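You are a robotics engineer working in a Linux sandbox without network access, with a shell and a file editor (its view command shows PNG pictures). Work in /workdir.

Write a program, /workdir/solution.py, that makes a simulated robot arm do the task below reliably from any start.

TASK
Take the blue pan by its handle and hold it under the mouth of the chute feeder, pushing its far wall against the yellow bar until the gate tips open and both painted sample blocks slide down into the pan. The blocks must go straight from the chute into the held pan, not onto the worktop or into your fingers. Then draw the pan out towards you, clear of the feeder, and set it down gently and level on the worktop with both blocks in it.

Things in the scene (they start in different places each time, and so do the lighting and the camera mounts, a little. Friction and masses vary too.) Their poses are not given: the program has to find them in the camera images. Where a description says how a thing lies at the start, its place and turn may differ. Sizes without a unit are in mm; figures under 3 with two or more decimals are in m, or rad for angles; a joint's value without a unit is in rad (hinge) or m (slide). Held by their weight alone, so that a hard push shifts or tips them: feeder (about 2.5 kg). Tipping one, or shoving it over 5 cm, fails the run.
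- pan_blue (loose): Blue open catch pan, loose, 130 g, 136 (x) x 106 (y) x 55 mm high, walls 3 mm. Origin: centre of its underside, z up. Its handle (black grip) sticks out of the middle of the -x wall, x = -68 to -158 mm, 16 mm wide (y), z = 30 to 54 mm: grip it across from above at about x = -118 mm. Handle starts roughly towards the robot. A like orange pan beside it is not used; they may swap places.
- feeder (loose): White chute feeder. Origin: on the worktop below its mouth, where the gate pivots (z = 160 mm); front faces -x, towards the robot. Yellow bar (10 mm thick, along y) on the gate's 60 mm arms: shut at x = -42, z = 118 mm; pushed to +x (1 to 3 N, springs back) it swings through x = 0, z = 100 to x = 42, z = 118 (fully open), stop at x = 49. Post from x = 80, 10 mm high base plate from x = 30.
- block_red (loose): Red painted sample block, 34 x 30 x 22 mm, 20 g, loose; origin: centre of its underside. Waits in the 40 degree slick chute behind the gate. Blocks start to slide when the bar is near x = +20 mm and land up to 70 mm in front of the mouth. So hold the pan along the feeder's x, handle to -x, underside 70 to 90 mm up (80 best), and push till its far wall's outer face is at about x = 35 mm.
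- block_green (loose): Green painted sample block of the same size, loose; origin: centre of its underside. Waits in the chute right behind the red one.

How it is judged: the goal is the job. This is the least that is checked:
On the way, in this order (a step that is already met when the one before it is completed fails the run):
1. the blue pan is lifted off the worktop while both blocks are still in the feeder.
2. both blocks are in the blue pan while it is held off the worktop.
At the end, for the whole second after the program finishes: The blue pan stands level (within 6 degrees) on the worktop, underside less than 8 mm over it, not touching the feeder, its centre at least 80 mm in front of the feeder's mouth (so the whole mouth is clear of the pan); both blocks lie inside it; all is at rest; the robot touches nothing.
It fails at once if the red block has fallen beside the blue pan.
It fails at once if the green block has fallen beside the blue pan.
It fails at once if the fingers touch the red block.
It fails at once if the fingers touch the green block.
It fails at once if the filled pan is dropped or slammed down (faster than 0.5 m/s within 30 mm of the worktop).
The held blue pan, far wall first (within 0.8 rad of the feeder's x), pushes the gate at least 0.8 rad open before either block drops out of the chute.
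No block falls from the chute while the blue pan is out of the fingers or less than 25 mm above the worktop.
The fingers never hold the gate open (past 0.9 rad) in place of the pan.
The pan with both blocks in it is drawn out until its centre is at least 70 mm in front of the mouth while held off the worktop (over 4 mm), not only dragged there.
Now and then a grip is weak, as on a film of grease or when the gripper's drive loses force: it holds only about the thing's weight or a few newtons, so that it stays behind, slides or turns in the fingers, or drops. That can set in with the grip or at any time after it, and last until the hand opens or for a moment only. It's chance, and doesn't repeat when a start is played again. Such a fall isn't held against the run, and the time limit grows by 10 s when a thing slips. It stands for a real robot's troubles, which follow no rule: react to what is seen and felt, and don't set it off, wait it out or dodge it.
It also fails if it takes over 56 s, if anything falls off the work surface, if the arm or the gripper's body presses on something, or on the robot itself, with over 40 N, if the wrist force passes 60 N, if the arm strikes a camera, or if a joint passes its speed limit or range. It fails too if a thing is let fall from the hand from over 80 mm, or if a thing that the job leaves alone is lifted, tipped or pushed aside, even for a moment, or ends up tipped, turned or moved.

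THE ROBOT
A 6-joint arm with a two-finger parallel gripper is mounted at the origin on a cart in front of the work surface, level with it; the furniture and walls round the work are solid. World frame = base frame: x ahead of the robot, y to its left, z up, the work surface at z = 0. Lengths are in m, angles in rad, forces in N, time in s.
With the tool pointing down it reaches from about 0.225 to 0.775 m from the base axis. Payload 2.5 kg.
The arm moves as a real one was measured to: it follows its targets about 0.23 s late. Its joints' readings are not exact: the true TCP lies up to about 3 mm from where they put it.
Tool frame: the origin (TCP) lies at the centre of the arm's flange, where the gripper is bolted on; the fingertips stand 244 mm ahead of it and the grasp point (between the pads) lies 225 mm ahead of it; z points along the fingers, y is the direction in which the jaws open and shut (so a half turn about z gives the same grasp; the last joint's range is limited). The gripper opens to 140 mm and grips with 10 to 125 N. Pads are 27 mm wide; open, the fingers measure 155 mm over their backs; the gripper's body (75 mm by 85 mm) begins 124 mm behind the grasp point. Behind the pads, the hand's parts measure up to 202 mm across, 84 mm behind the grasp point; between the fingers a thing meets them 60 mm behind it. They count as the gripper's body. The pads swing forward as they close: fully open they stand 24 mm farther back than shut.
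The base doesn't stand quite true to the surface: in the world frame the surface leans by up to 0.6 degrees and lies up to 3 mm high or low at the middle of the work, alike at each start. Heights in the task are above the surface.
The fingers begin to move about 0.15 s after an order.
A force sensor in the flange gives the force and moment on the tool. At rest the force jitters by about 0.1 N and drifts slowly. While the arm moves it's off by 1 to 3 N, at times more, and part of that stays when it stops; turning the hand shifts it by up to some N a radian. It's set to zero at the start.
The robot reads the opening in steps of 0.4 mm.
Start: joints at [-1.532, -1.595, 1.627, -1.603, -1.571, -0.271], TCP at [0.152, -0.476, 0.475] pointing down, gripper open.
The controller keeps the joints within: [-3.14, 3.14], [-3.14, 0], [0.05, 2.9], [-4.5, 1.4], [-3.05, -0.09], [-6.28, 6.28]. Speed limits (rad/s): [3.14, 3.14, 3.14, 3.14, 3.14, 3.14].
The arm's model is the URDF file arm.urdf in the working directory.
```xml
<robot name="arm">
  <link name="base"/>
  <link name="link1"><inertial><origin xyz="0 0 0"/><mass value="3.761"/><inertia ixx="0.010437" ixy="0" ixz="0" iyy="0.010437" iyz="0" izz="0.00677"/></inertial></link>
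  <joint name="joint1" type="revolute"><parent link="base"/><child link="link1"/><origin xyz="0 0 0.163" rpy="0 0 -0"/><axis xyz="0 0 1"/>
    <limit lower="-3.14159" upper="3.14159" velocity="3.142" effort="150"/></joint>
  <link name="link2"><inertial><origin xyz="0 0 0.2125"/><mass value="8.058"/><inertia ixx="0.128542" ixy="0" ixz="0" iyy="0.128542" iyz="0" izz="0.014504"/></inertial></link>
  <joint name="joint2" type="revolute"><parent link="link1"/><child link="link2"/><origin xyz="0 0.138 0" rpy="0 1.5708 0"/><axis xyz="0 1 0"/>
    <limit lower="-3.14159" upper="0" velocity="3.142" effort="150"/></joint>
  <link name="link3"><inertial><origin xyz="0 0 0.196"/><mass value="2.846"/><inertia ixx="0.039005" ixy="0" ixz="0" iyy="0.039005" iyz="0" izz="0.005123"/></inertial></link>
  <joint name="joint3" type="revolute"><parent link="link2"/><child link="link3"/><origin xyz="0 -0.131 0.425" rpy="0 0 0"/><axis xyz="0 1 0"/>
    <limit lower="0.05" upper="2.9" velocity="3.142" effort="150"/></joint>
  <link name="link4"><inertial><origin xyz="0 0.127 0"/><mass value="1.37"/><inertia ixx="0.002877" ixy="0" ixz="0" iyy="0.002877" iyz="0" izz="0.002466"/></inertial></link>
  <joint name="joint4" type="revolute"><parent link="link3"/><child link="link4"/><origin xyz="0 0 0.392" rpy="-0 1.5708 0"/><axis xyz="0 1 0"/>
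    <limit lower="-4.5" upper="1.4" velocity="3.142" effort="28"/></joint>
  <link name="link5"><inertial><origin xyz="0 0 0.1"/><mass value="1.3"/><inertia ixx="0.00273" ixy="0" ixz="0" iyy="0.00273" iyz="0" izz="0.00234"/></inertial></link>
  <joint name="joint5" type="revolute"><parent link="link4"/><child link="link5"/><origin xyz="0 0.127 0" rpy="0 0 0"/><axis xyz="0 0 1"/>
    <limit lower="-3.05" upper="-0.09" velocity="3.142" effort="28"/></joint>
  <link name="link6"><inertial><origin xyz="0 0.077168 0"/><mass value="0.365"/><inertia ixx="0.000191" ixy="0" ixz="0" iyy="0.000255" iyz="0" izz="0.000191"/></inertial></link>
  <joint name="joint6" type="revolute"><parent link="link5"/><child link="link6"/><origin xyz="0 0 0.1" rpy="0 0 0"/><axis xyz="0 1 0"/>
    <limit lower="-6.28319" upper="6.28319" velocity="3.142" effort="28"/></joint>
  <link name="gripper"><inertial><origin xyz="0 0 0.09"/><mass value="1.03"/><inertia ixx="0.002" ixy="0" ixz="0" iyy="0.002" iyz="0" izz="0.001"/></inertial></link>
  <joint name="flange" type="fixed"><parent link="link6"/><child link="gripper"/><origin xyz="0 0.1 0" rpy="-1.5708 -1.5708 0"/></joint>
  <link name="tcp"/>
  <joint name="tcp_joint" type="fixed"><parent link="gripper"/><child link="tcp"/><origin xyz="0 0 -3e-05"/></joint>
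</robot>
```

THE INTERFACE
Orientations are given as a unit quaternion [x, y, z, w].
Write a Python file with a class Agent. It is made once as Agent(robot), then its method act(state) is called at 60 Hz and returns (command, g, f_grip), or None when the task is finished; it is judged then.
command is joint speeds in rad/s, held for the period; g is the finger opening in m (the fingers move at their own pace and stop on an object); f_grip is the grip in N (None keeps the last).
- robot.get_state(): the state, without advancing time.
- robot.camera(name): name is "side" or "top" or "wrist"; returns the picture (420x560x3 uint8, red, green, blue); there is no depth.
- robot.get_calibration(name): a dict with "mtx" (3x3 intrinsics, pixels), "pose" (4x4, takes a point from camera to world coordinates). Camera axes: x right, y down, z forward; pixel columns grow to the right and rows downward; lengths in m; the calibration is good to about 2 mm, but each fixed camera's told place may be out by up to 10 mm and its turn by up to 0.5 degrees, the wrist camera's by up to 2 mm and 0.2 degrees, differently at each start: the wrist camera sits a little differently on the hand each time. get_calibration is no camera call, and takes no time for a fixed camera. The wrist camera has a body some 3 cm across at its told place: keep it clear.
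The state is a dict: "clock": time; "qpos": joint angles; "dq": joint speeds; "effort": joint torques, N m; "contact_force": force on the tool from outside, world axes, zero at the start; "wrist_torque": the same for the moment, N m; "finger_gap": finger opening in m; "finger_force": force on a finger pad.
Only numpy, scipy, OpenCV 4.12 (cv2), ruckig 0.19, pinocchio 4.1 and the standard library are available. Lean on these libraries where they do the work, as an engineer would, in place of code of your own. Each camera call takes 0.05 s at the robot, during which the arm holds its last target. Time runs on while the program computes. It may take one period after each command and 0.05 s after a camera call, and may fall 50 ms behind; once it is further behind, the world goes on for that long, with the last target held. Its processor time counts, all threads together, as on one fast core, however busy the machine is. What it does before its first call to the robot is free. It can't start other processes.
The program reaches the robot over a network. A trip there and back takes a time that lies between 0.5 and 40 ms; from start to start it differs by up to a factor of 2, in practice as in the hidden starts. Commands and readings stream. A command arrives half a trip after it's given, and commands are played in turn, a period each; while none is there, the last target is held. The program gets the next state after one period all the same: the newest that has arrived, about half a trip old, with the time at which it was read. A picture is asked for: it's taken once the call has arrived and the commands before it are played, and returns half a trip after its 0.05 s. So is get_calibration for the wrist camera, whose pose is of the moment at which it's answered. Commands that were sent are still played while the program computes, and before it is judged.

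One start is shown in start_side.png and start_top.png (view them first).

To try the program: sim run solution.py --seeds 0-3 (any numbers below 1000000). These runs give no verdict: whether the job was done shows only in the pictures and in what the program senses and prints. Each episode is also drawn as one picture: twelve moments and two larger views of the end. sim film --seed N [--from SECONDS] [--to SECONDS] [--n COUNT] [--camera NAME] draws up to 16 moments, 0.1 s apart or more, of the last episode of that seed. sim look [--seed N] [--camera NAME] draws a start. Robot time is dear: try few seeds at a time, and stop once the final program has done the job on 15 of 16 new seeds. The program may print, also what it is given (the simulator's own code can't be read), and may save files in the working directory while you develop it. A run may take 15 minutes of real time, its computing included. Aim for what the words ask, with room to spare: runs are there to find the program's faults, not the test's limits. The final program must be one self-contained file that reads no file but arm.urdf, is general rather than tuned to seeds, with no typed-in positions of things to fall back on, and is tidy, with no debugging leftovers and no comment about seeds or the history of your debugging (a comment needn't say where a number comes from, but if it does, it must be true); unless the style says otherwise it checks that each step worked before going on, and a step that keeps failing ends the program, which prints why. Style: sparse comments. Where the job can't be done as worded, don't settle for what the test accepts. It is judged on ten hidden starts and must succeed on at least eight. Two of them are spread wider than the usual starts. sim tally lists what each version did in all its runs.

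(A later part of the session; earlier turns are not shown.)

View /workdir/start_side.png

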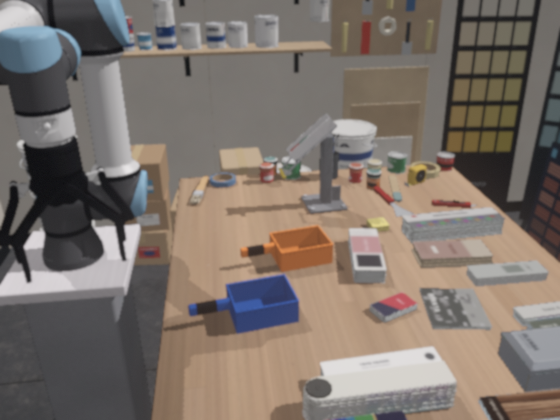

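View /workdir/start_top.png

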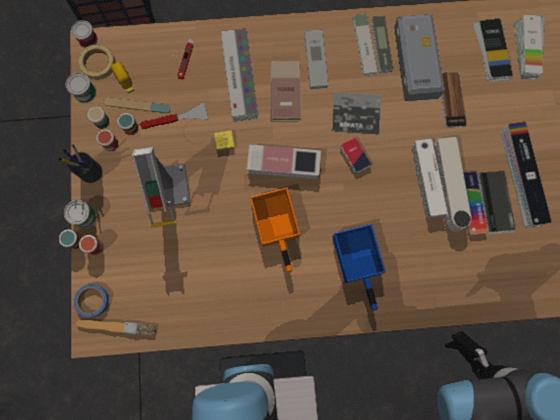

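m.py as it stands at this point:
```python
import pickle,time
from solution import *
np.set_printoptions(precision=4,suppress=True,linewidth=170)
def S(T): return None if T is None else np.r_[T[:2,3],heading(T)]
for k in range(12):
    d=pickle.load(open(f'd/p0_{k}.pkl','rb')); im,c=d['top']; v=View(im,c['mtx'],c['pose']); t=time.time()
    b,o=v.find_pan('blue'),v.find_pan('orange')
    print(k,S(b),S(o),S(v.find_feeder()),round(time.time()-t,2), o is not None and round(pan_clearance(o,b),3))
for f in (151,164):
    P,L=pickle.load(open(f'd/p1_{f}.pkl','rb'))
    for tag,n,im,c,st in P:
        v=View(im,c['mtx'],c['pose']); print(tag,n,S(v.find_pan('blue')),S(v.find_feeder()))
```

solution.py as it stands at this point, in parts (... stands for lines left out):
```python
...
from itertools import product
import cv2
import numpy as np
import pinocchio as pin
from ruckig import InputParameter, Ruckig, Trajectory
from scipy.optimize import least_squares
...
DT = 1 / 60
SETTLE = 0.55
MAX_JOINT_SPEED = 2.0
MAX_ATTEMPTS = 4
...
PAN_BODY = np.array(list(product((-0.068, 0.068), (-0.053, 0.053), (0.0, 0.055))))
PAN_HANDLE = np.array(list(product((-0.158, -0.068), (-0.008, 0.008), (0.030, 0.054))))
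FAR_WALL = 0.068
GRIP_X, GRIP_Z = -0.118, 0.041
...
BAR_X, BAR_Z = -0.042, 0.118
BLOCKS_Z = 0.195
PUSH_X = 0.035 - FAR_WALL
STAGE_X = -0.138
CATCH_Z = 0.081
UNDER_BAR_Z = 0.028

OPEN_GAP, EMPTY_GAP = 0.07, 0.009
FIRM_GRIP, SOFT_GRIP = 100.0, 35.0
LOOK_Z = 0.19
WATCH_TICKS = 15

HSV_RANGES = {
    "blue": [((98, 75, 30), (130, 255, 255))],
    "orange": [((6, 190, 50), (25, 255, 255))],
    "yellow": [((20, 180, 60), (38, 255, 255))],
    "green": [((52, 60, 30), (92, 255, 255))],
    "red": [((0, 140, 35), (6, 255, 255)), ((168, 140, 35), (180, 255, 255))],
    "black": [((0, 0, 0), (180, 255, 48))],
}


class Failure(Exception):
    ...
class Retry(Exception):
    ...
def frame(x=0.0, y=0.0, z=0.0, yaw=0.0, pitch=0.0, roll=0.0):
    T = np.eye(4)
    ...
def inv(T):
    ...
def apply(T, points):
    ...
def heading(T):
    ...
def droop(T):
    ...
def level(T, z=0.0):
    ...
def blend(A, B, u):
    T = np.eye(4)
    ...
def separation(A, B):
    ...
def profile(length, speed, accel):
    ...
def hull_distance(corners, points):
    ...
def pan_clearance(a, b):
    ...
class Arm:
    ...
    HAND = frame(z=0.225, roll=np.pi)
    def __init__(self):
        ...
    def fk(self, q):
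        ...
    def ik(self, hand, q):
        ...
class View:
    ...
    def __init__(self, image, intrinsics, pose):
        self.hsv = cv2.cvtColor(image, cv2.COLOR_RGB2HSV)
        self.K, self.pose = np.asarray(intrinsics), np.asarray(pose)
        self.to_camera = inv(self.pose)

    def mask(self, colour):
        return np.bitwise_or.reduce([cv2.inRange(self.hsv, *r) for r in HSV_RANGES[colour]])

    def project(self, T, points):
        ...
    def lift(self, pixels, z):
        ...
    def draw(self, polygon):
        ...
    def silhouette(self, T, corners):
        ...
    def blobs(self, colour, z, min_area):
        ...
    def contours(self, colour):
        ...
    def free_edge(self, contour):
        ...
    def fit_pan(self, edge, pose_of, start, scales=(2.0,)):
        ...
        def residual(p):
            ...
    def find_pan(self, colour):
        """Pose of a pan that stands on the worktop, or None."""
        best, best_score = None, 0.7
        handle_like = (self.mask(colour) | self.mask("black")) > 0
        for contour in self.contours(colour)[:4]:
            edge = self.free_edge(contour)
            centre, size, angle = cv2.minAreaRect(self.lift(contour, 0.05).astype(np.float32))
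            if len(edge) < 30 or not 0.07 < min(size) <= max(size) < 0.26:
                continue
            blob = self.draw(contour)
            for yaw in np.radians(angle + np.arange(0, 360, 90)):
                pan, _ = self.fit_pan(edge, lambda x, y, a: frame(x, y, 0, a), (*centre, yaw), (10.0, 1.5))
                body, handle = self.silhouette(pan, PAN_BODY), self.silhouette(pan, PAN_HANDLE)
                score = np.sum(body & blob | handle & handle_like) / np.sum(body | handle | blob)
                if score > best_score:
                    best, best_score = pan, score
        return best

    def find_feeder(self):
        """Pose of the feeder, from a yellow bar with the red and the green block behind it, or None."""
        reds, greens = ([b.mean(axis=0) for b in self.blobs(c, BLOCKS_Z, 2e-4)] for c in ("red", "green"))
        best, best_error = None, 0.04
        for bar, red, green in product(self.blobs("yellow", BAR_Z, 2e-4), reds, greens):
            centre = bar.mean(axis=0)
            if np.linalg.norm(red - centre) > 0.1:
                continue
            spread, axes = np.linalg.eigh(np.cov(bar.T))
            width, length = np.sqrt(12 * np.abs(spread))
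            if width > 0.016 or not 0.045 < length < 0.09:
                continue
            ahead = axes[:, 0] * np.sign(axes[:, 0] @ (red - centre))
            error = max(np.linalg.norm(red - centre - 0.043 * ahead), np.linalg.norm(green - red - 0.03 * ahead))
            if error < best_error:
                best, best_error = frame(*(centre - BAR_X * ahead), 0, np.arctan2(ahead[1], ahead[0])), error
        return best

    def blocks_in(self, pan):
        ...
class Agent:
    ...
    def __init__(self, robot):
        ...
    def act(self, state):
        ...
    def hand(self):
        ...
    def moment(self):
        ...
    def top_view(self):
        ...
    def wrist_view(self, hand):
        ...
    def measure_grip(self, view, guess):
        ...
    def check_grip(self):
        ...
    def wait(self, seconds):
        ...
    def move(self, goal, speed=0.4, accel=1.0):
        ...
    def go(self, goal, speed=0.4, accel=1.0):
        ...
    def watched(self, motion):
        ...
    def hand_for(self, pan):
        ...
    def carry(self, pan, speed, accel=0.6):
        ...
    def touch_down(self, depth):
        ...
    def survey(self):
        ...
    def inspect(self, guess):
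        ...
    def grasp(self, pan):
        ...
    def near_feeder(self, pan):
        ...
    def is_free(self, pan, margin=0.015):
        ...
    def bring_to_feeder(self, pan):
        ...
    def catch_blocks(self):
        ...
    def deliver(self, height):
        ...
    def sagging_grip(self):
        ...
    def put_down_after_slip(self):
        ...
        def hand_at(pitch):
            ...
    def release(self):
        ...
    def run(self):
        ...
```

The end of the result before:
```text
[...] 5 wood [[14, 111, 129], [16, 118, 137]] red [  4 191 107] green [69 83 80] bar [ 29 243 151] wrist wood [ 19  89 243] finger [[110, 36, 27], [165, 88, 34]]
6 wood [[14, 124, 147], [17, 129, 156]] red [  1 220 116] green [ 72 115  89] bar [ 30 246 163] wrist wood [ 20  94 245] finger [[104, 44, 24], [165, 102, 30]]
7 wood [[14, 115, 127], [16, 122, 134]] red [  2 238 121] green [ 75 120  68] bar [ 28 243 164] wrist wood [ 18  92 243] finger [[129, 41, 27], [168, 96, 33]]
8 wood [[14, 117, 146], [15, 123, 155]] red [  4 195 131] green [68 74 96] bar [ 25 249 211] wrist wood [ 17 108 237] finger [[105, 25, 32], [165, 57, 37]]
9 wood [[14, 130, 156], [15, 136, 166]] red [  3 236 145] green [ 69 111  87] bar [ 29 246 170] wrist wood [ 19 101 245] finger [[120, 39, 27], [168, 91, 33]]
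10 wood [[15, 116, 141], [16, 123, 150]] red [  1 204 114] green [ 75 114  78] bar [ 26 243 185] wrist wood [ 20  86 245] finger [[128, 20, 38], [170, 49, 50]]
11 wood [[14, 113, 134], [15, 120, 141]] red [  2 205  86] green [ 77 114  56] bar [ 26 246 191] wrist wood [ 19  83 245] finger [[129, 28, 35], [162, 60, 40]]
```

```bash
cd /workdir; python - <<'E'
s=open('solution.py').read()
s=s.replace('((98, 75, 30), (130, 255, 255))','((104, 75, 30), (130, 255, 255))').replace('((52, 60, 30)','((52, 48, 30)').replace('((6, 190, 50)','((6, 180, 50)')
s=s.replace('''        self.K, self.pose = np.asarray''','''        self.tinted = cv2.inRange(cv2.absdiff(image[..., 2], image[..., 0]), 22, 255)
        self.K, self.pose = np.asarray''')
s=s.replace('''        return np.bitwise_or.reduce([cv2.inRange(self.hsv, *r) for r in HSV_RANGES[colour]])
''','''        mask = np.bitwise_or.reduce([cv2.inRange(self.hsv, *r) for r in HSV_RANGES[colour]])
        return mask & self.tinted if colour == "blue" else mask
''')
s=s.replace('''        handle_like = (self.mask(colour) | self.mask("black")) > 0
''','''        coloured = self.mask(colour) > 0
''')
s=s.replace('''            if len(edge) < 30 or not 0.07 < min(size) <= max(size) < 0.26:
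''','''            in_reach = centre[0] > 0.15 and np.hypot(*centre) < 0.9
            if len(edge) < 30 or not in_reach or not 0.07 < min(size) <= max(size) < 0.26:
''')
s=s.replace('''np.sum(body & blob | handle & handle_like) / np.sum(body | handle | blob)''','''(np.sum(body & blob) + 2 * np.sum(handle & ~body & coloured)) / np.sum(body | blob)''')
s=s.replace('''        for bar, red, green in product(self.blobs("yellow", BAR_Z, 2e-4), reds, greens):''','''        for bar, red in product(self.blobs("yellow", BAR_Z, 2e-4), reds):''')
s=s.replace('''            error = max(np.linalg.norm(red - centre - 0.043 * ahead), np.linalg.norm(green - red - 0.03 * ahead))
''','''            error = np.linalg.norm(red - centre - 0.043 * ahead)
            error += min([0.02] + [np.linalg.norm(green - red - 0.03 * ahead) for green in greens])
''').replace("None, 0.04\n","None, 0.035\n")
open('solution.py','w').write(s)
E
python m.py
cat > tail.py <<'E'

import pickle, os, json
_A=Agent
CFG=__CFG__
class _R:
    def __init__(s,r,a): s.r=r; s.a=a
    def camera(s,n):
        im=s.r.camera(n); s.a.pics.append((s.a.state['clock'],n,s.a.phase,im,s.a.state,s.a.grip)); return im
    def get_calibration(s,n): return s.r.get_calibration(n)
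class Agent(_A):
    def __init__(s,r):
        super().__init__(_R(r,s)); s.pics=[]; s.log=[]; s.phase=''; s.t0={}; s.out=[]; s.worst=0; s.agree=1; s.fired=None
    def measure_grip(s,v,g):
        r=super().measure_grip(v,g)
        s.out.append((s.state['clock'],s.phase,r))
        if r is not None and g is s.grip: s.worst=max(s.worst,np.abs(apply(r,PAN_BODY)-apply(g,PAN_BODY)).max())
        return r
    def act(s,st):
        r=super().act(st)
        g=s.job; names=[]
        while g is not None and hasattr(g,'gi_code'): names.append(g.gi_code.co_name); g=g.gi_yieldfrom
        if len(names)>1 and names[1]!=s.phase: s.phase=names[1]; s.t0.setdefault(s.phase,st['clock']); s.out.append((st['clock'],s.phase,'start'))
        s.log.append(dict(st,cmd=s.q,phase='/'.join(names[1:]),M=s.moment()))
        if r is None:
            key='%d_%d'%(s.feeder[0,3]*1000,s.feeder[1,3]*1000) if s.feeder is not None else 'none'
            print('key',key,'worst %.1f mm'%(1000*s.worst),' '.join('%s@%.1f'%(p[:7],t) for t,p,x in s.out if isinstance(x,str)))
            pickle.dump((s.pics,s.log,s.out,s.feeder,s.other_pan,s.wrist_intrinsics,s.wrist_mount),open(f'd/r_{key}.pkl','wb'))
            return r
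        if CFG and CFG['phase'] in s.t0:
            t=st['clock']-s.t0[CFG['phase']]-CFG['t']
            if t>0 and s.fired!='over':
                if s.gap>0.03 or t>CFG['dur']: s.fired='over'
                else: r=(r[0],CFG.get('gap',r[1]),CFG.get('force',r[2]))
        return r
E
cat > dev.sh <<'E'
#!/bin/bash
(cat solution.py; sed "s/__CFG__/${2:-None}/" tail.py) > dev.py; sim run dev.py --seeds $1
E
chmod +x dev.sh; ./dev.sh 0-1
```

```text
0 [ 0.568  -0.2531  0.116 ] [ 0.5835 -0.1126  0.1277] [0.6588 0.1797 0.0266] 0.09 0.031
1 [ 0.5199 -0.0028  0.0654] [ 0.5849 -0.3126  0.1771] [0.5674 0.2418 0.1691] 0.1 0.203
2 [ 0.5881 -0.1281  0.1953] [ 0.5786 -0.2977 -0.18  ] [0.6663 0.1523 0.2828] 0.05 0.041
3 [ 0.5007 -0.2809 -0.3343] [ 0.5804 -0.1221 -0.0579] [ 0.6524  0.1644 -0.0047] 0.08 0.044
4 [ 0.5007 -0.3163  0.1862] [ 0.5825 -0.1092  0.3607] [0.6318 0.2002 0.0183] 0.1 0.063
5 [ 0.5598 -0.3418  0.3261] [ 0.5543 -0.0531 -0.1182] [0.601  0.1156 0.1174] 0.1 0.156
6 [ 0.5759 -0.3577  0.3208] [ 0.5697 -0.0693  0.0841] [0.6347 0.182  0.0815] 0.09 0.167
7 [ 0.4529 -0.2178 -0.0416] [ 0.597  -0.3508  0.1286] [0.5739 0.165  0.0827] 0.09 0.034
8 [ 0.5372 -0.0711  0.1756] [ 0.5854 -0.2791  0.1995] [0.6218 0.0799 0.0357] 0.11 0.106
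9 [ 0.5636 -0.3478 -0.2233] [ 0.5446 -0.1055  0.2037] [0.6645 0.2694 0.2365] 0.05 0.112
10 [ 0.4819 -0.1478  0.2234] [ 0.6097 -0.2874  0.1375] [0.6082 0.086  0.23  ] 0.09 0.049
11 [ 0.4624 -0.389  -0.1568] [ 0.528  -0.0368  0.3439] [0.6022 0.2496 0.0119] 0.09 0.177
start top [ 0.5881 -0.1281  0.1953] [0.6663 0.1523 0.2828]
start side [ 0.5963 -0.1555  0.193 ] None
pan high wrist [ 0.5937 -0.14    0.2113] None
feeder wrist [ 0.5966 -0.14    0.2087] [0.673  0.1422 0.2959]
feeder wrist [ 0.5961 -0.14    0.2143] [0.6745 0.141  0.293 ]
feeder wrist [ 0.6143 -0.1517 -4.5067] [0.673  0.142  0.2939]
feeder wrist [ 0.5962 -0.1405  0.1973] None
pan wrist [ 0.5936 -0.1403  0.2101] None
pan wrist [ 0.5945 -0.1397  0.2087] None
pan top [ 0.5881 -0.128   0.1972] [0.6662 0.1525 0.2845]
start top [ 0.5007 -0.2809 -0.3343] [ 0.6524  0.1644 -0.0047]
start side [ 0.4916 -0.282  -0.3063] None
pan high wrist [ 0.4949 -0.2797 -0.3181] None
feeder wrist None [0.6438 0.1665 0.0126]
feeder wrist None [0.645  0.1662 0.0103]
feeder wrist None [0.6438 0.1672 0.0135]
feeder wrist None None
pan wrist [ 0.4946 -0.2798 -0.3175] None
pan wrist [ 0.4947 -0.2796 -0.3161] None
pan top [ 0.5007 -0.2809 -0.3343] [ 0.6523  0.164  -0.0079]
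seed 0: ran (25.04 s, 0.15 s of it while the program computed)
  peaks (forces smoothed over 0.04 s; joint_speed as a share of its limit): {'wrist_N': 18.56, 'joint_speed': 0.42}
  printed:
    Done: both blocks lie in the pan, 136 mm in front of the mouth.
    key 645_166 worst 4.7 mm survey@0.0 inspect@2.7 grasp@5.0 bring_t@8.7 catch_b@13.6 deliver@15.8 release@21.3 inspect@22.3
seed 1: ran (23.85 s, 0.08 s of it while the program computed)
  peaks (forces smoothed over 0.04 s; joint_speed as a share of its limit): {'wrist_N': 22.31, 'joint_speed': 0.4}
  printed:
    Done: both blocks lie in the pan, 138 mm in front of the mouth.
    key 674_142 worst 3.2 mm survey@0.0 inspect@2.6 grasp@4.5 bring_t@8.2 catch_b@12.5 deliver@14.7 release@20.1 inspect@21.1
seed 0 drawn, picture: /workdir/pics/film_16_0.png
seed 1 drawn, picture: /workdir/pics/film_16_1.png
2 run
```

View /workdir/pics/film_16_0.png

```bash
cd /workdir; cat > an.py <<'E'
import pickle,sys
from solution import *
np.set_printoptions(precision=1,suppress=True,linewidth=190)
P,L,O,F,OP,K,E=pickle.load(open(f'd/r_{sys.argv[1]}.pkl','rb'));t0,t1,step=map(float,sys.argv[2:5])
arm=Arm();nxt=t0
for l in L:
    if nxt<=l['clock']<=t1:
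        nxt=l['clock']+step-1e-3
        print('%.2f'%l['clock'],1000*(inv(F)@arm.fk(l['qpos']))[:3,3],'F',l['contact_force'],'M %.2f gap %.1f ff %.0f'%(l['M'],1000*l['finger_gap'],l['finger_force']),l['phase'])
for t,p,g in O:
    if t0<=t<=t1 and not isinstance(g,str): print('%.1f'%t,None if g is None else (inv(g)[[0,2],3]*1000,round(np.degrees(droop(g)),1).item()),end='; ')
ps=[p for p in P if t0<=p[0]<=t1]; ps=[ps[int(i)] for i in np.linspace(0,len(ps)-1,min(16,len(ps)))]
ims=[cv2.putText(cv2.resize(p[3][:,:,::-1],(420,315)),'%.1f %s'%(p[0],p[2]),(5,305),0,.6,(255,255,255),1) for p in ps]
ims+=[ims[0]*0]*(-len(ims)%4)
cv2.imwrite('d/m.png',np.vstack([np.hstack(ims[i:i+4]) for i in range(0,len(ims),4)]))
E
python an.py 645_166 6 23 0.15
```

View /workdir/d/m.png

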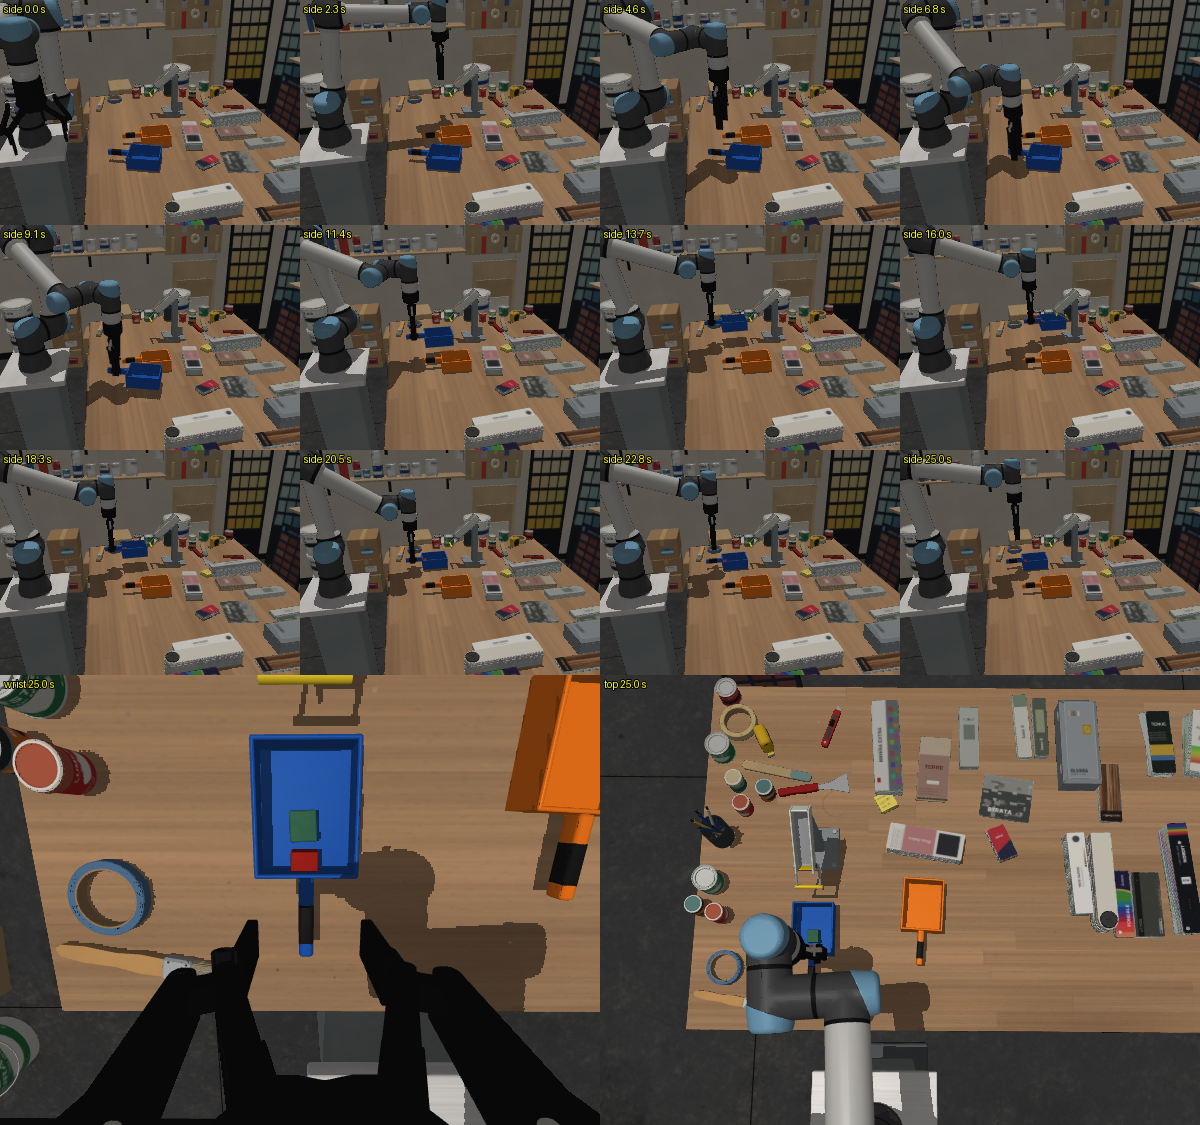

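```text
6.01 [-264.9 -407.6  101.5] F [-6.7 -1.1  0.5] M 0.21 gap 69.8 ff 0 grasp/go/move
6.16 [-265.3 -407.6   90. ] F [-7.4 -1.5  1. ] M 0.21 gap 69.8 ff 0 grasp/go/move
6.31 [-265.5 -407.6   69.2] F [-7.8 -2.4 -0.1] M 0.20 gap 69.8 ff 0 grasp/go/move
6.46 [-265.8 -407.3   51.6] F [-7.  -1.9 -0.9] M 0.20 gap 69.8 ff 0 grasp/go/wait
6.61 [-265.8 -407.2   44.3] F [-6.9 -1.7 -0.4] M 0.20 gap 69.8 ff 0 grasp/go/wait
6.76 [-265.9 -407.2   41.9] F [-7.  -1.5  0.1] M 0.21 gap 69.8 ff 0 grasp/go/wait
6.91 [-265.9 -407.2   41.3] F [-7.2 -1.3  0. ] M 0.20 gap 69.8 ff 0 grasp/go/wait
7.06 [-265.9 -407.2   41.1] F [-7.  -1.5 -0.1] M 0.21 gap 69.8 ff 0 grasp
7.21 [-265.8 -407.2   41. ] F [-7.2 -1.5 -0.1] M 0.21 gap 47.5 ff 0 grasp
7.36 [-265.8 -407.2   41.1] F [-8.8 -1.7  6. ] M 0.41 gap 12.4 ff 92 grasp/wait
7.51 [-265.7 -407.4   41.3] F [-7.1 -1.1  3.2] M 0.16 gap 12.4 ff 98 grasp/wait
7.66 [-265.7 -407.4   41.3] F [-6.9 -1.1  3.3] M 0.16 gap 12.4 ff 98 grasp/carry/watched
7.81 [-265.8 -407.3   41.4] F [-6.2 -1.8 -0.4] M 0.12 gap 12.4 ff 98 grasp/carry/watched
7.97 [-265.9 -407.1   45.1] F [-6.9 -2.  -1.5] M 0.29 gap 12.4 ff 98 grasp/carry/watched
8.12 [-265.7 -407.2   52.4] F [-7.1 -1.7 -1.6] M 0.30 gap 12.4 ff 98 grasp/carry/watched
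8.27 [-265.4 -407.4   61.7] F [-6.7 -1.6 -1.4] M 0.30 gap 12.4 ff 98 grasp/carry/watched
8.42 [-265.3 -407.4   66.6] F [-7.1 -1.8 -1.3] M 0.31 gap 12.4 ff 98 grasp/watched
8.57 [-265.3 -407.4   68.2] F [-6.5 -1.6 -1.7] M 0.31 gap 12.4 ff 98 grasp/watched
8.72 [-265.3 -407.3   68.8] F [-6.5 -1.8 -1.7] M 0.30 gap 12.4 ff 98 bring_to_feeder/carry/watched
8.88 [-265.4 -407.3   68.9] F [-6.7 -1.9 -2.3] M 0.31 gap 12.4 ff 98 bring_to_feeder/carry/watched
9.03 [-265.4 -407.3   71.6] F [-7.2 -2.3 -1.6] M 0.32 gap 12.4 ff 98 bring_to_feeder/carry/watched
9.18 [-265.4 -407.2   79.1] F [-6.7 -1.8 -2.1] M 0.30 gap 12.4 ff 98 bring_to_feeder/carry/watched
9.32 [-265.2 -407.5   94.1] F [-6.2 -1.5 -1.4] M 0.30 gap 12.4 ff 98 bring_to_feeder/carry/watched
9.47 [-265.1 -407.5  107.8] F [-6.2 -2.4 -1.2] M 0.28 gap 12.4 ff 98 bring_to_feeder/carry/watched
9.62 [-265.2 -407.5  116.9] F [-5.9 -1.7 -0.9] M 0.30 gap 12.4 ff 98 bring_to_feeder/watched
9.78 [-265.2 -407.4  120.4] F [-6.8 -2.2 -1.5] M 0.30 gap 12.4 ff 98 bring_to_feeder/carry/watched
9.93 [-265.3 -407.2  121.5] F [-7.  -2.  -1.3] M 0.30 gap 12.4 ff 98 bring_to_feeder/carry/watched
10.08 [-265.2 -405.5  121.8] F [-6.5 -1.8 -1.5] M 0.28 gap 12.4 ff 98 bring_to_feeder/carry/watched
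10.23 [-264.9 -396.5  121.8] F [-7.6 -1.5 -1.2] M 0.29 gap 12.4 ff 98 bring_to_feeder/carry/watched
10.38 [-264.2 -381.6  121.9] F [-7.2 -3.3 -2.1] M 0.28 gap 12.4 ff 98 bring_to_feeder/carry/watched
10.53 [-262.7 -354.4  122. ] F [-6.3 -2.3 -0.8] M 0.33 gap 12.4 ff 98 bring_to_feeder/carry/watched
10.68 [-261.3 -324.   122.1] F [-6.3 -3.7  0.4] M 0.30 gap 12.4 ff 98 bring_to_feeder/carry/watched
10.84 [-259.3 -283.8  122.1] F [-7.7 -2.5 -2.5] M 0.35 gap 12.4 ff 98 bring_to_feeder/carry/watched
10.99 [-258.1 -250.3  122. ] F [-7.8 -3.6 -1.9] M 0.34 gap 12.4 ff 98 bring_to_feeder/carry/watched
11.14 [-256.6 -214.6  122. ] F [-9.2 -2.3 -1. ] M 0.36 gap 12.4 ff 98 bring_to_feeder/carry/watched
11.29 [-256.  -187.6  122. ] F [-8.9 -4.  -1.4] M 0.38 gap 12.4 ff 98 bring_to_feeder/carry/watched
11.44 [-255.6 -167.1  121.9] F [-8.2 -4.  -2.6] M 0.38 gap 12.4 ff 98 bring_to_feeder/carry/watched
11.59 [-255.5 -156.1  122. ] F [-8.4 -3.1 -0.9] M 0.38 gap 12.4 ff 98 bring_to_feeder/carry/watched
11.74 [-255.5 -151.7  121.9] F [-7.8 -4.7 -1.4] M 0.38 gap 12.4 ff 98 bring_to_feeder/carry/watched
11.89 [-255.4 -148.6  121.9] F [-7.4 -5.2 -1.8] M 0.37 gap 12.4 ff 98 bring_to_feeder/carry/watched
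12.05 [-255.3 -138.6  121.9] F [-8.4 -3.6 -2.2] M 0.38 gap 12.4 ff 98 bring_to_feeder/carry/watched
12.20 [-255.2 -124.   121.9] F [-8.1 -5.4 -0.3] M 0.39 gap 12.4 ff 98 bring_to_feeder/carry/watched
12.35 [-254.8  -98.3  121.9] F [-7.5 -2.6 -1.8] M 0.37 gap 12.4 ff 98 bring_to_feeder/carry/watched
12.50 [-254.7  -71.4  122. ] F [-8.4 -3.2 -1.7] M 0.37 gap 12.4 ff 98 bring_to_feeder/carry/watched
12.65 [-254.6  -42.6  122. ] F [-7.8 -2.8 -1. ] M 0.35 gap 12.4 ff 98 bring_to_feeder/carry/watched
12.80 [-254.9  -21.7  122. ] F [-8.5 -3.2 -1.4] M 0.37 gap 12.4 ff 98 bring_to_feeder/carry/watched
12.96 [-255.2   -7.8  122. ] F [-7.9 -3.9 -0.8] M 0.37 gap 12.4 ff 98 bring_to_feeder/carry/watched
13.11 [-255.4   -2.4  121.9] F [-8.1 -3.4 -1.5] M 0.38 gap 12.4 ff 98 bring_to_feeder/watched
13.26 [-255.4   -0.7  121.9] F [-8.3 -4.2 -1.6] M 0.39 gap 12.4 ff 98 bring_to_feeder/watched
13.41 [-255.4   -0.2  121.9] F [-8.7 -4.4 -1.5] M 0.40 gap 12.4 ff 98 bring_to_feeder/watched
13.56 [-255.4   -0.1  121.9] F [-8.9 -4.2 -1.3] M 0.41 gap 12.4 ff 98 bring_to_feeder/watched
13.71 [-255.4    0.   121.9] F [-8.7 -4.3 -1.3] M 0.40 gap 12.4 ff 98 catch_blocks
13.86 [-255.    -0.   121.9] F [-9.  -4.2 -1.2] M 0.40 gap 12.4 ff 98 catch_blocks
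14.01 [-252.7   -0.   121.9] F [-9.  -3.7 -1.1] M 0.45 gap 12.4 ff 98 catch_blocks
14.17 [-244.7    0.   122. ] F [-8.3 -3.4 -0.5] M 0.35 gap 12.4 ff 98 catch_blocks
14.32 [-236.    0.  122.] F [-9.  -3.7 -1. ] M 0.42 gap 12.4 ff 98 catch_blocks
14.47 [-224.8    0.   122. ] F [-8.7 -3.8 -1. ] M 0.64 gap 12.4 ff 98 catch_blocks
14.62 [-214.3    0.   121.9] F [-9.7 -4.1 -1.7] M 0.78 gap 12.4 ff 98 catch_blocks
14.77 [-202.5    0.   121.9] F [-9.  -3.1 -0.6] M 0.74 gap 12.4 ff 98 catch_blocks
14.92 [-192.     0.1  121.9] F [-9.9 -4.5 -2.3] M 0.87 gap 12.4 ff 98 catch_blocks
15.07 [-179.7    0.   121.8] F [-12.3  -3.6  -1.3] M 1.62 gap 12.4 ff 98 catch_blocks
15.22 [-169.7    0.   121.6] F [-11.8  -3.4  -2.9] M 1.76 gap 12.4 ff 98 catch_blocks
15.38 [-159.9   -0.   121.4] F [-9.8 -4.3 -4.6] M 1.51 gap 12.4 ff 98 catch_blocks
15.53 [-154.2   -0.   121.5] F [-10.8  -4.1  -4.3] M 1.50 gap 12.4 ff 98 catch_blocks/wait
15.69 [-151.9    0.   121.4] F [-10.2  -3.7  -4.4] M 1.54 gap 12.4 ff 98 catch_blocks/wait
15.90 [-151.3    0.   121.4] F [-10.9  -3.5  -4.5] M 1.73 gap 12.4 ff 98 deliver/carry/watched
16.05 [-151.3    0.   121.3] F [-10.8  -3.4  -4.6] M 1.63 gap 12.4 ff 98 deliver/carry/watched
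16.20 [-152.9    0.   121.4] F [-9.3 -4.1 -4.9] M 1.30 gap 12.4 ff 98 deliver/carry/watched
16.35 [-158.    -0.   121.4] F [-9.3 -4.3 -4.3] M 1.33 gap 12.4 ff 98 deliver/carry/watched
16.50 [-169.5    0.   121.4] F [-10.1  -3.6  -4.2] M 1.57 gap 12.4 ff 98 deliver/carry/watched
16.65 [-182.1    0.   121.6] F [-10.1  -3.8  -3. ] M 1.38 gap 12.4 ff 98 deliver/carry/watched
16.80 [-197.    0.  122.] F [-8.8 -3.5 -1.5] M 0.76 gap 12.4 ff 98 deliver/carry/watched
16.95 [-211.1    0.   122. ] F [-8.5 -4.6 -2.1] M 0.58 gap 12.4 ff 98 deliver/carry/watched
17.11 [-227.6    0.   122. ] F [-8.9 -3.5 -0.3] M 0.62 gap 12.4 ff 98 deliver/carry/watched
17.26 [-239.8    0.   122. ] F [-8.1 -4.1 -1.9] M 0.42 gap 12.4 ff 98 deliver/carry/watched
17.41 [-249.1    0.   122. ] F [-8.2 -4.1 -2.3] M 0.47 gap 12.4 ff 98 deliver/carry/watched
17.56 [-253.4    0.   122. ] F [-8.6 -3.8 -2.9] M 0.45 gap 12.4 ff 98 deliver/watched
17.71 [-254.9    0.   121.9] F [-8.7 -3.8 -2.2] M 0.42 gap 12.4 ff 98 deliver/watched
17.87 [-255.3   -0.   121.9] F [-8.3 -3.5 -2. ] M 0.42 gap 12.4 ff 98 deliver/carry/watched
18.02 [-255.4    0.   121.8] F [-8.4 -3.4 -2.1] M 0.41 gap 12.4 ff 98 deliver/carry/watched
18.17 [-255.4    0.   120. ] F [-7.9 -3.6 -2.1] M 0.39 gap 12.4 ff 98 deliver/carry/watched
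18.32 [-255.4    0.   115. ] F [-8.1 -4.2 -1. ] M 0.40 gap 12.4 ff 98 deliver/carry/watched
18.47 [-255.3    0.   104.6] F [-7.8 -3.7 -2.3] M 0.40 gap 12.4 ff 98 deliver/carry/watched
18.62 [-255.3    0.    93.6] F [-8.9 -3.  -1.4] M 0.43 gap 12.4 ff 98 deliver/carry/watched
18.77 [-255.3   -0.    80.7] F [-8.1 -3.8 -1.5] M 0.40 gap 12.4 ff 98 deliver/carry/watched
18.92 [-255.4    0.    69.3] F [-7.7 -3.5 -1.4] M 0.41 gap 12.4 ff 98 deliver/carry/watched
19.07 [-255.5    0.    59.4] F [-8.6 -4.2 -2.3] M 0.42 gap 12.4 ff 98 deliver/carry/watched
19.23 [-255.5    0.    55. ] F [-8.2 -3.3 -1.3] M 0.41 gap 12.4 ff 98 deliver/wait
19.38 [-255.5    0.    53.5] F [-8.8 -3.9 -2.2] M 0.43 gap 12.4 ff 98 deliver/wait
19.52 [-255.5    0.    53. ] F [-8.  -3.9 -1.7] M 0.41 gap 12.4 ff 98 deliver/wait
19.68 [-255.5    0.    52.9] F [-8.1 -3.6 -1.6] M 0.41 gap 12.4 ff 98 deliver/touch_down
19.82 [-255.5   -0.    52.8] F [-8.2 -3.5 -1.5] M 0.41 gap 12.4 ff 98 deliver/touch_down
19.98 [-255.5   -0.    52.3] F [-8.2 -3.9 -1.3] M 0.41 gap 12.4 ff 98 deliver/touch_down
20.12 [-255.5    0.    51. ] F [-8.3 -3.5 -1.2] M 0.41 gap 12.4 ff 98 deliver/touch_down
20.27 [-255.5    0.    49.4] F [-8.1 -4.2 -1.8] M 0.41 gap 12.4 ff 98 deliver/touch_down
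20.43 [-255.5    0.    47.6] F [-7.9 -4.1 -1.8] M 0.40 gap 12.4 ff 98 deliver/touch_down
20.57 [-255.5    0.    45.8] F [-7.7 -3.8 -1.5] M 0.40 gap 12.4 ff 98 deliver/touch_down
20.73 [-255.5   -0.    44. ] F [-8.2 -3.4 -1.8] M 0.40 gap 12.4 ff 98 deliver/touch_down
20.88 [-255.5    0.    42.2] F [-8.2 -4.1 -1.3] M 0.42 gap 12.4 ff 98 deliver/touch_down
21.02 [-255.5   -0.    40.4] F [-8.5 -3.4 -1. ] M 0.38 gap 12.4 ff 98 deliver/touch_down
21.18 [-254.9    0.    39.2] F [-12.1  -3.9  13.5] M 0.96 gap 12.4 ff 100 deliver/touch_down/move
21.32 [-254.4    0.1   38.9] F [-10.9  -3.6  14.9] M 0.49 gap 12.4 ff 100 release/wait
21.48 [-254.6    0.    39.3] F [-7.5 -3.5  1.9] M 0.01 gap 14.8 ff 38 release/wait
21.62 [-255.1    0.    39.3] F [-8.1 -3.6 -0.3] M 0.27 gap 51.1 ff 0 release/move
21.77 [-255.2    0.    39.5] F [-7.9 -3.3 -0.6] M 0.27 gap 69.8 ff 0 release/move
21.93 [-255.3   -0.    43.2] F [-8.  -3.1 -0. ] M 0.28 gap 69.8 ff 0 release/move
22.07 [-255.    -0.    58.8] F [-8.2 -4.2 -0.5] M 0.28 gap 69.8 ff 0 release/move
22.23 [-254.5    0.1   82.3] F [-7.9 -3.8 -0. ] M 0.27 gap 69.8 ff 0 release/move
22.38 [-254.5    0.1   99.9] F [-8.2 -2.6  0.4] M 0.28 gap 69.8 ff 0 inspect/go/move
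22.52 [-254.6    0.   107.6] F [-8.2 -3.5 -0.7] M 0.30 gap 69.8 ff 0 inspect/go/move
22.68 [-251.6    0.   117.6] F [-9.  -4.2 -1.5] M 0.35 gap 69.8 ff 0 inspect/go/move
22.82 [-242.6    0.1  139.2] F [-7.9 -2.5 -1.4] M 0.30 gap 69.8 ff 0 inspect/go/move
22.98 [-231.7    0.1  164.9] F [-9.4 -3.6 -0.4] M 0.23 gap 69.8 ff 0 inspect/go/move
7.6 (array([-117.8,   37.7]), 0.7); 7.8 (array([-117.6,   37.5]), 1.1); 8.2 (array([-117.6,   37.6]), 1.2); 8.4 (array([-117.6,   37.5]), 1.2); 8.7 (array([-117.6,   37.5]), 1.2); 8.9 (array([-117.6,   37.3]), 1.3); 9.2 (array([-117.6,   37.5]), 1.2); 9.5 (array([-117.6,   37.2]), 1.3); 9.8 (array([-117.6,   37.2]), 1.3); 10.2 (array([-117.6,   37.6]), 1.1); 10.4 (array([-117.6,   37.5]), 1.3); 10.8 (array([-117.6,   37.1]), 1.4); 11.1 (array([-117.5,   37.5]), 1.3); 11.4 (array([-117.4,   37.1]), 1.7); 11.7 (array([-117.4,   36.9]), 1.8); 12.0 (array([-117.6,   37.8]), 1.0); 12.3 (array([-117.5,   37.4]), 1.4); 12.6 (array([-117.6,   38. ]), 1.0); 12.9 (array([-117.6,   37.7]), 1.2); 13.2 (array([-117.6,   37.8]), 1.1); 13.5 (array([-117.6,   37.7]), 1.2); 13.8 (array([-117.6,   37.7]), 1.2); 14.1 (array([-117.6,   37.9]), 1.0); 14.4 (array([-117.6,   37.8]), 1.2); 14.7 (array([-117.6,   37.8]), 1.2); 15.0 (array([-117.6,   37.9]), 1.1); 15.3 (array([-117.3,   37.4]), 1.9); 15.6 (array([-117.3,   37.2]), 1.9); 15.8 (array([-117.3,   37.2]), 2.0); 16.1 (array([-117.2,   37.5]), 2.2); 16.4 (array([-117.4,   37.7]), 1.8); 16.7 (array([-117.5,   37.6]), 1.4); 17.0 (array([-117.6,   38. ]), 1.1); 17.3 (array([-117.5,   37.6]), 1.4); 17.6 (array([-117.6,   38. ]), 1.1); 17.8 (array([-117.5,   37.1]), 1.6); 18.1 (array([-117.6,   38. ]), 1.1); 18.4 (array([-117.5,   37. ]), 1.7); 18.7 (array([-117.6,   37.9]), 1.1); 19.0 (array([-117.6,   38.1]), 1.0);
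```

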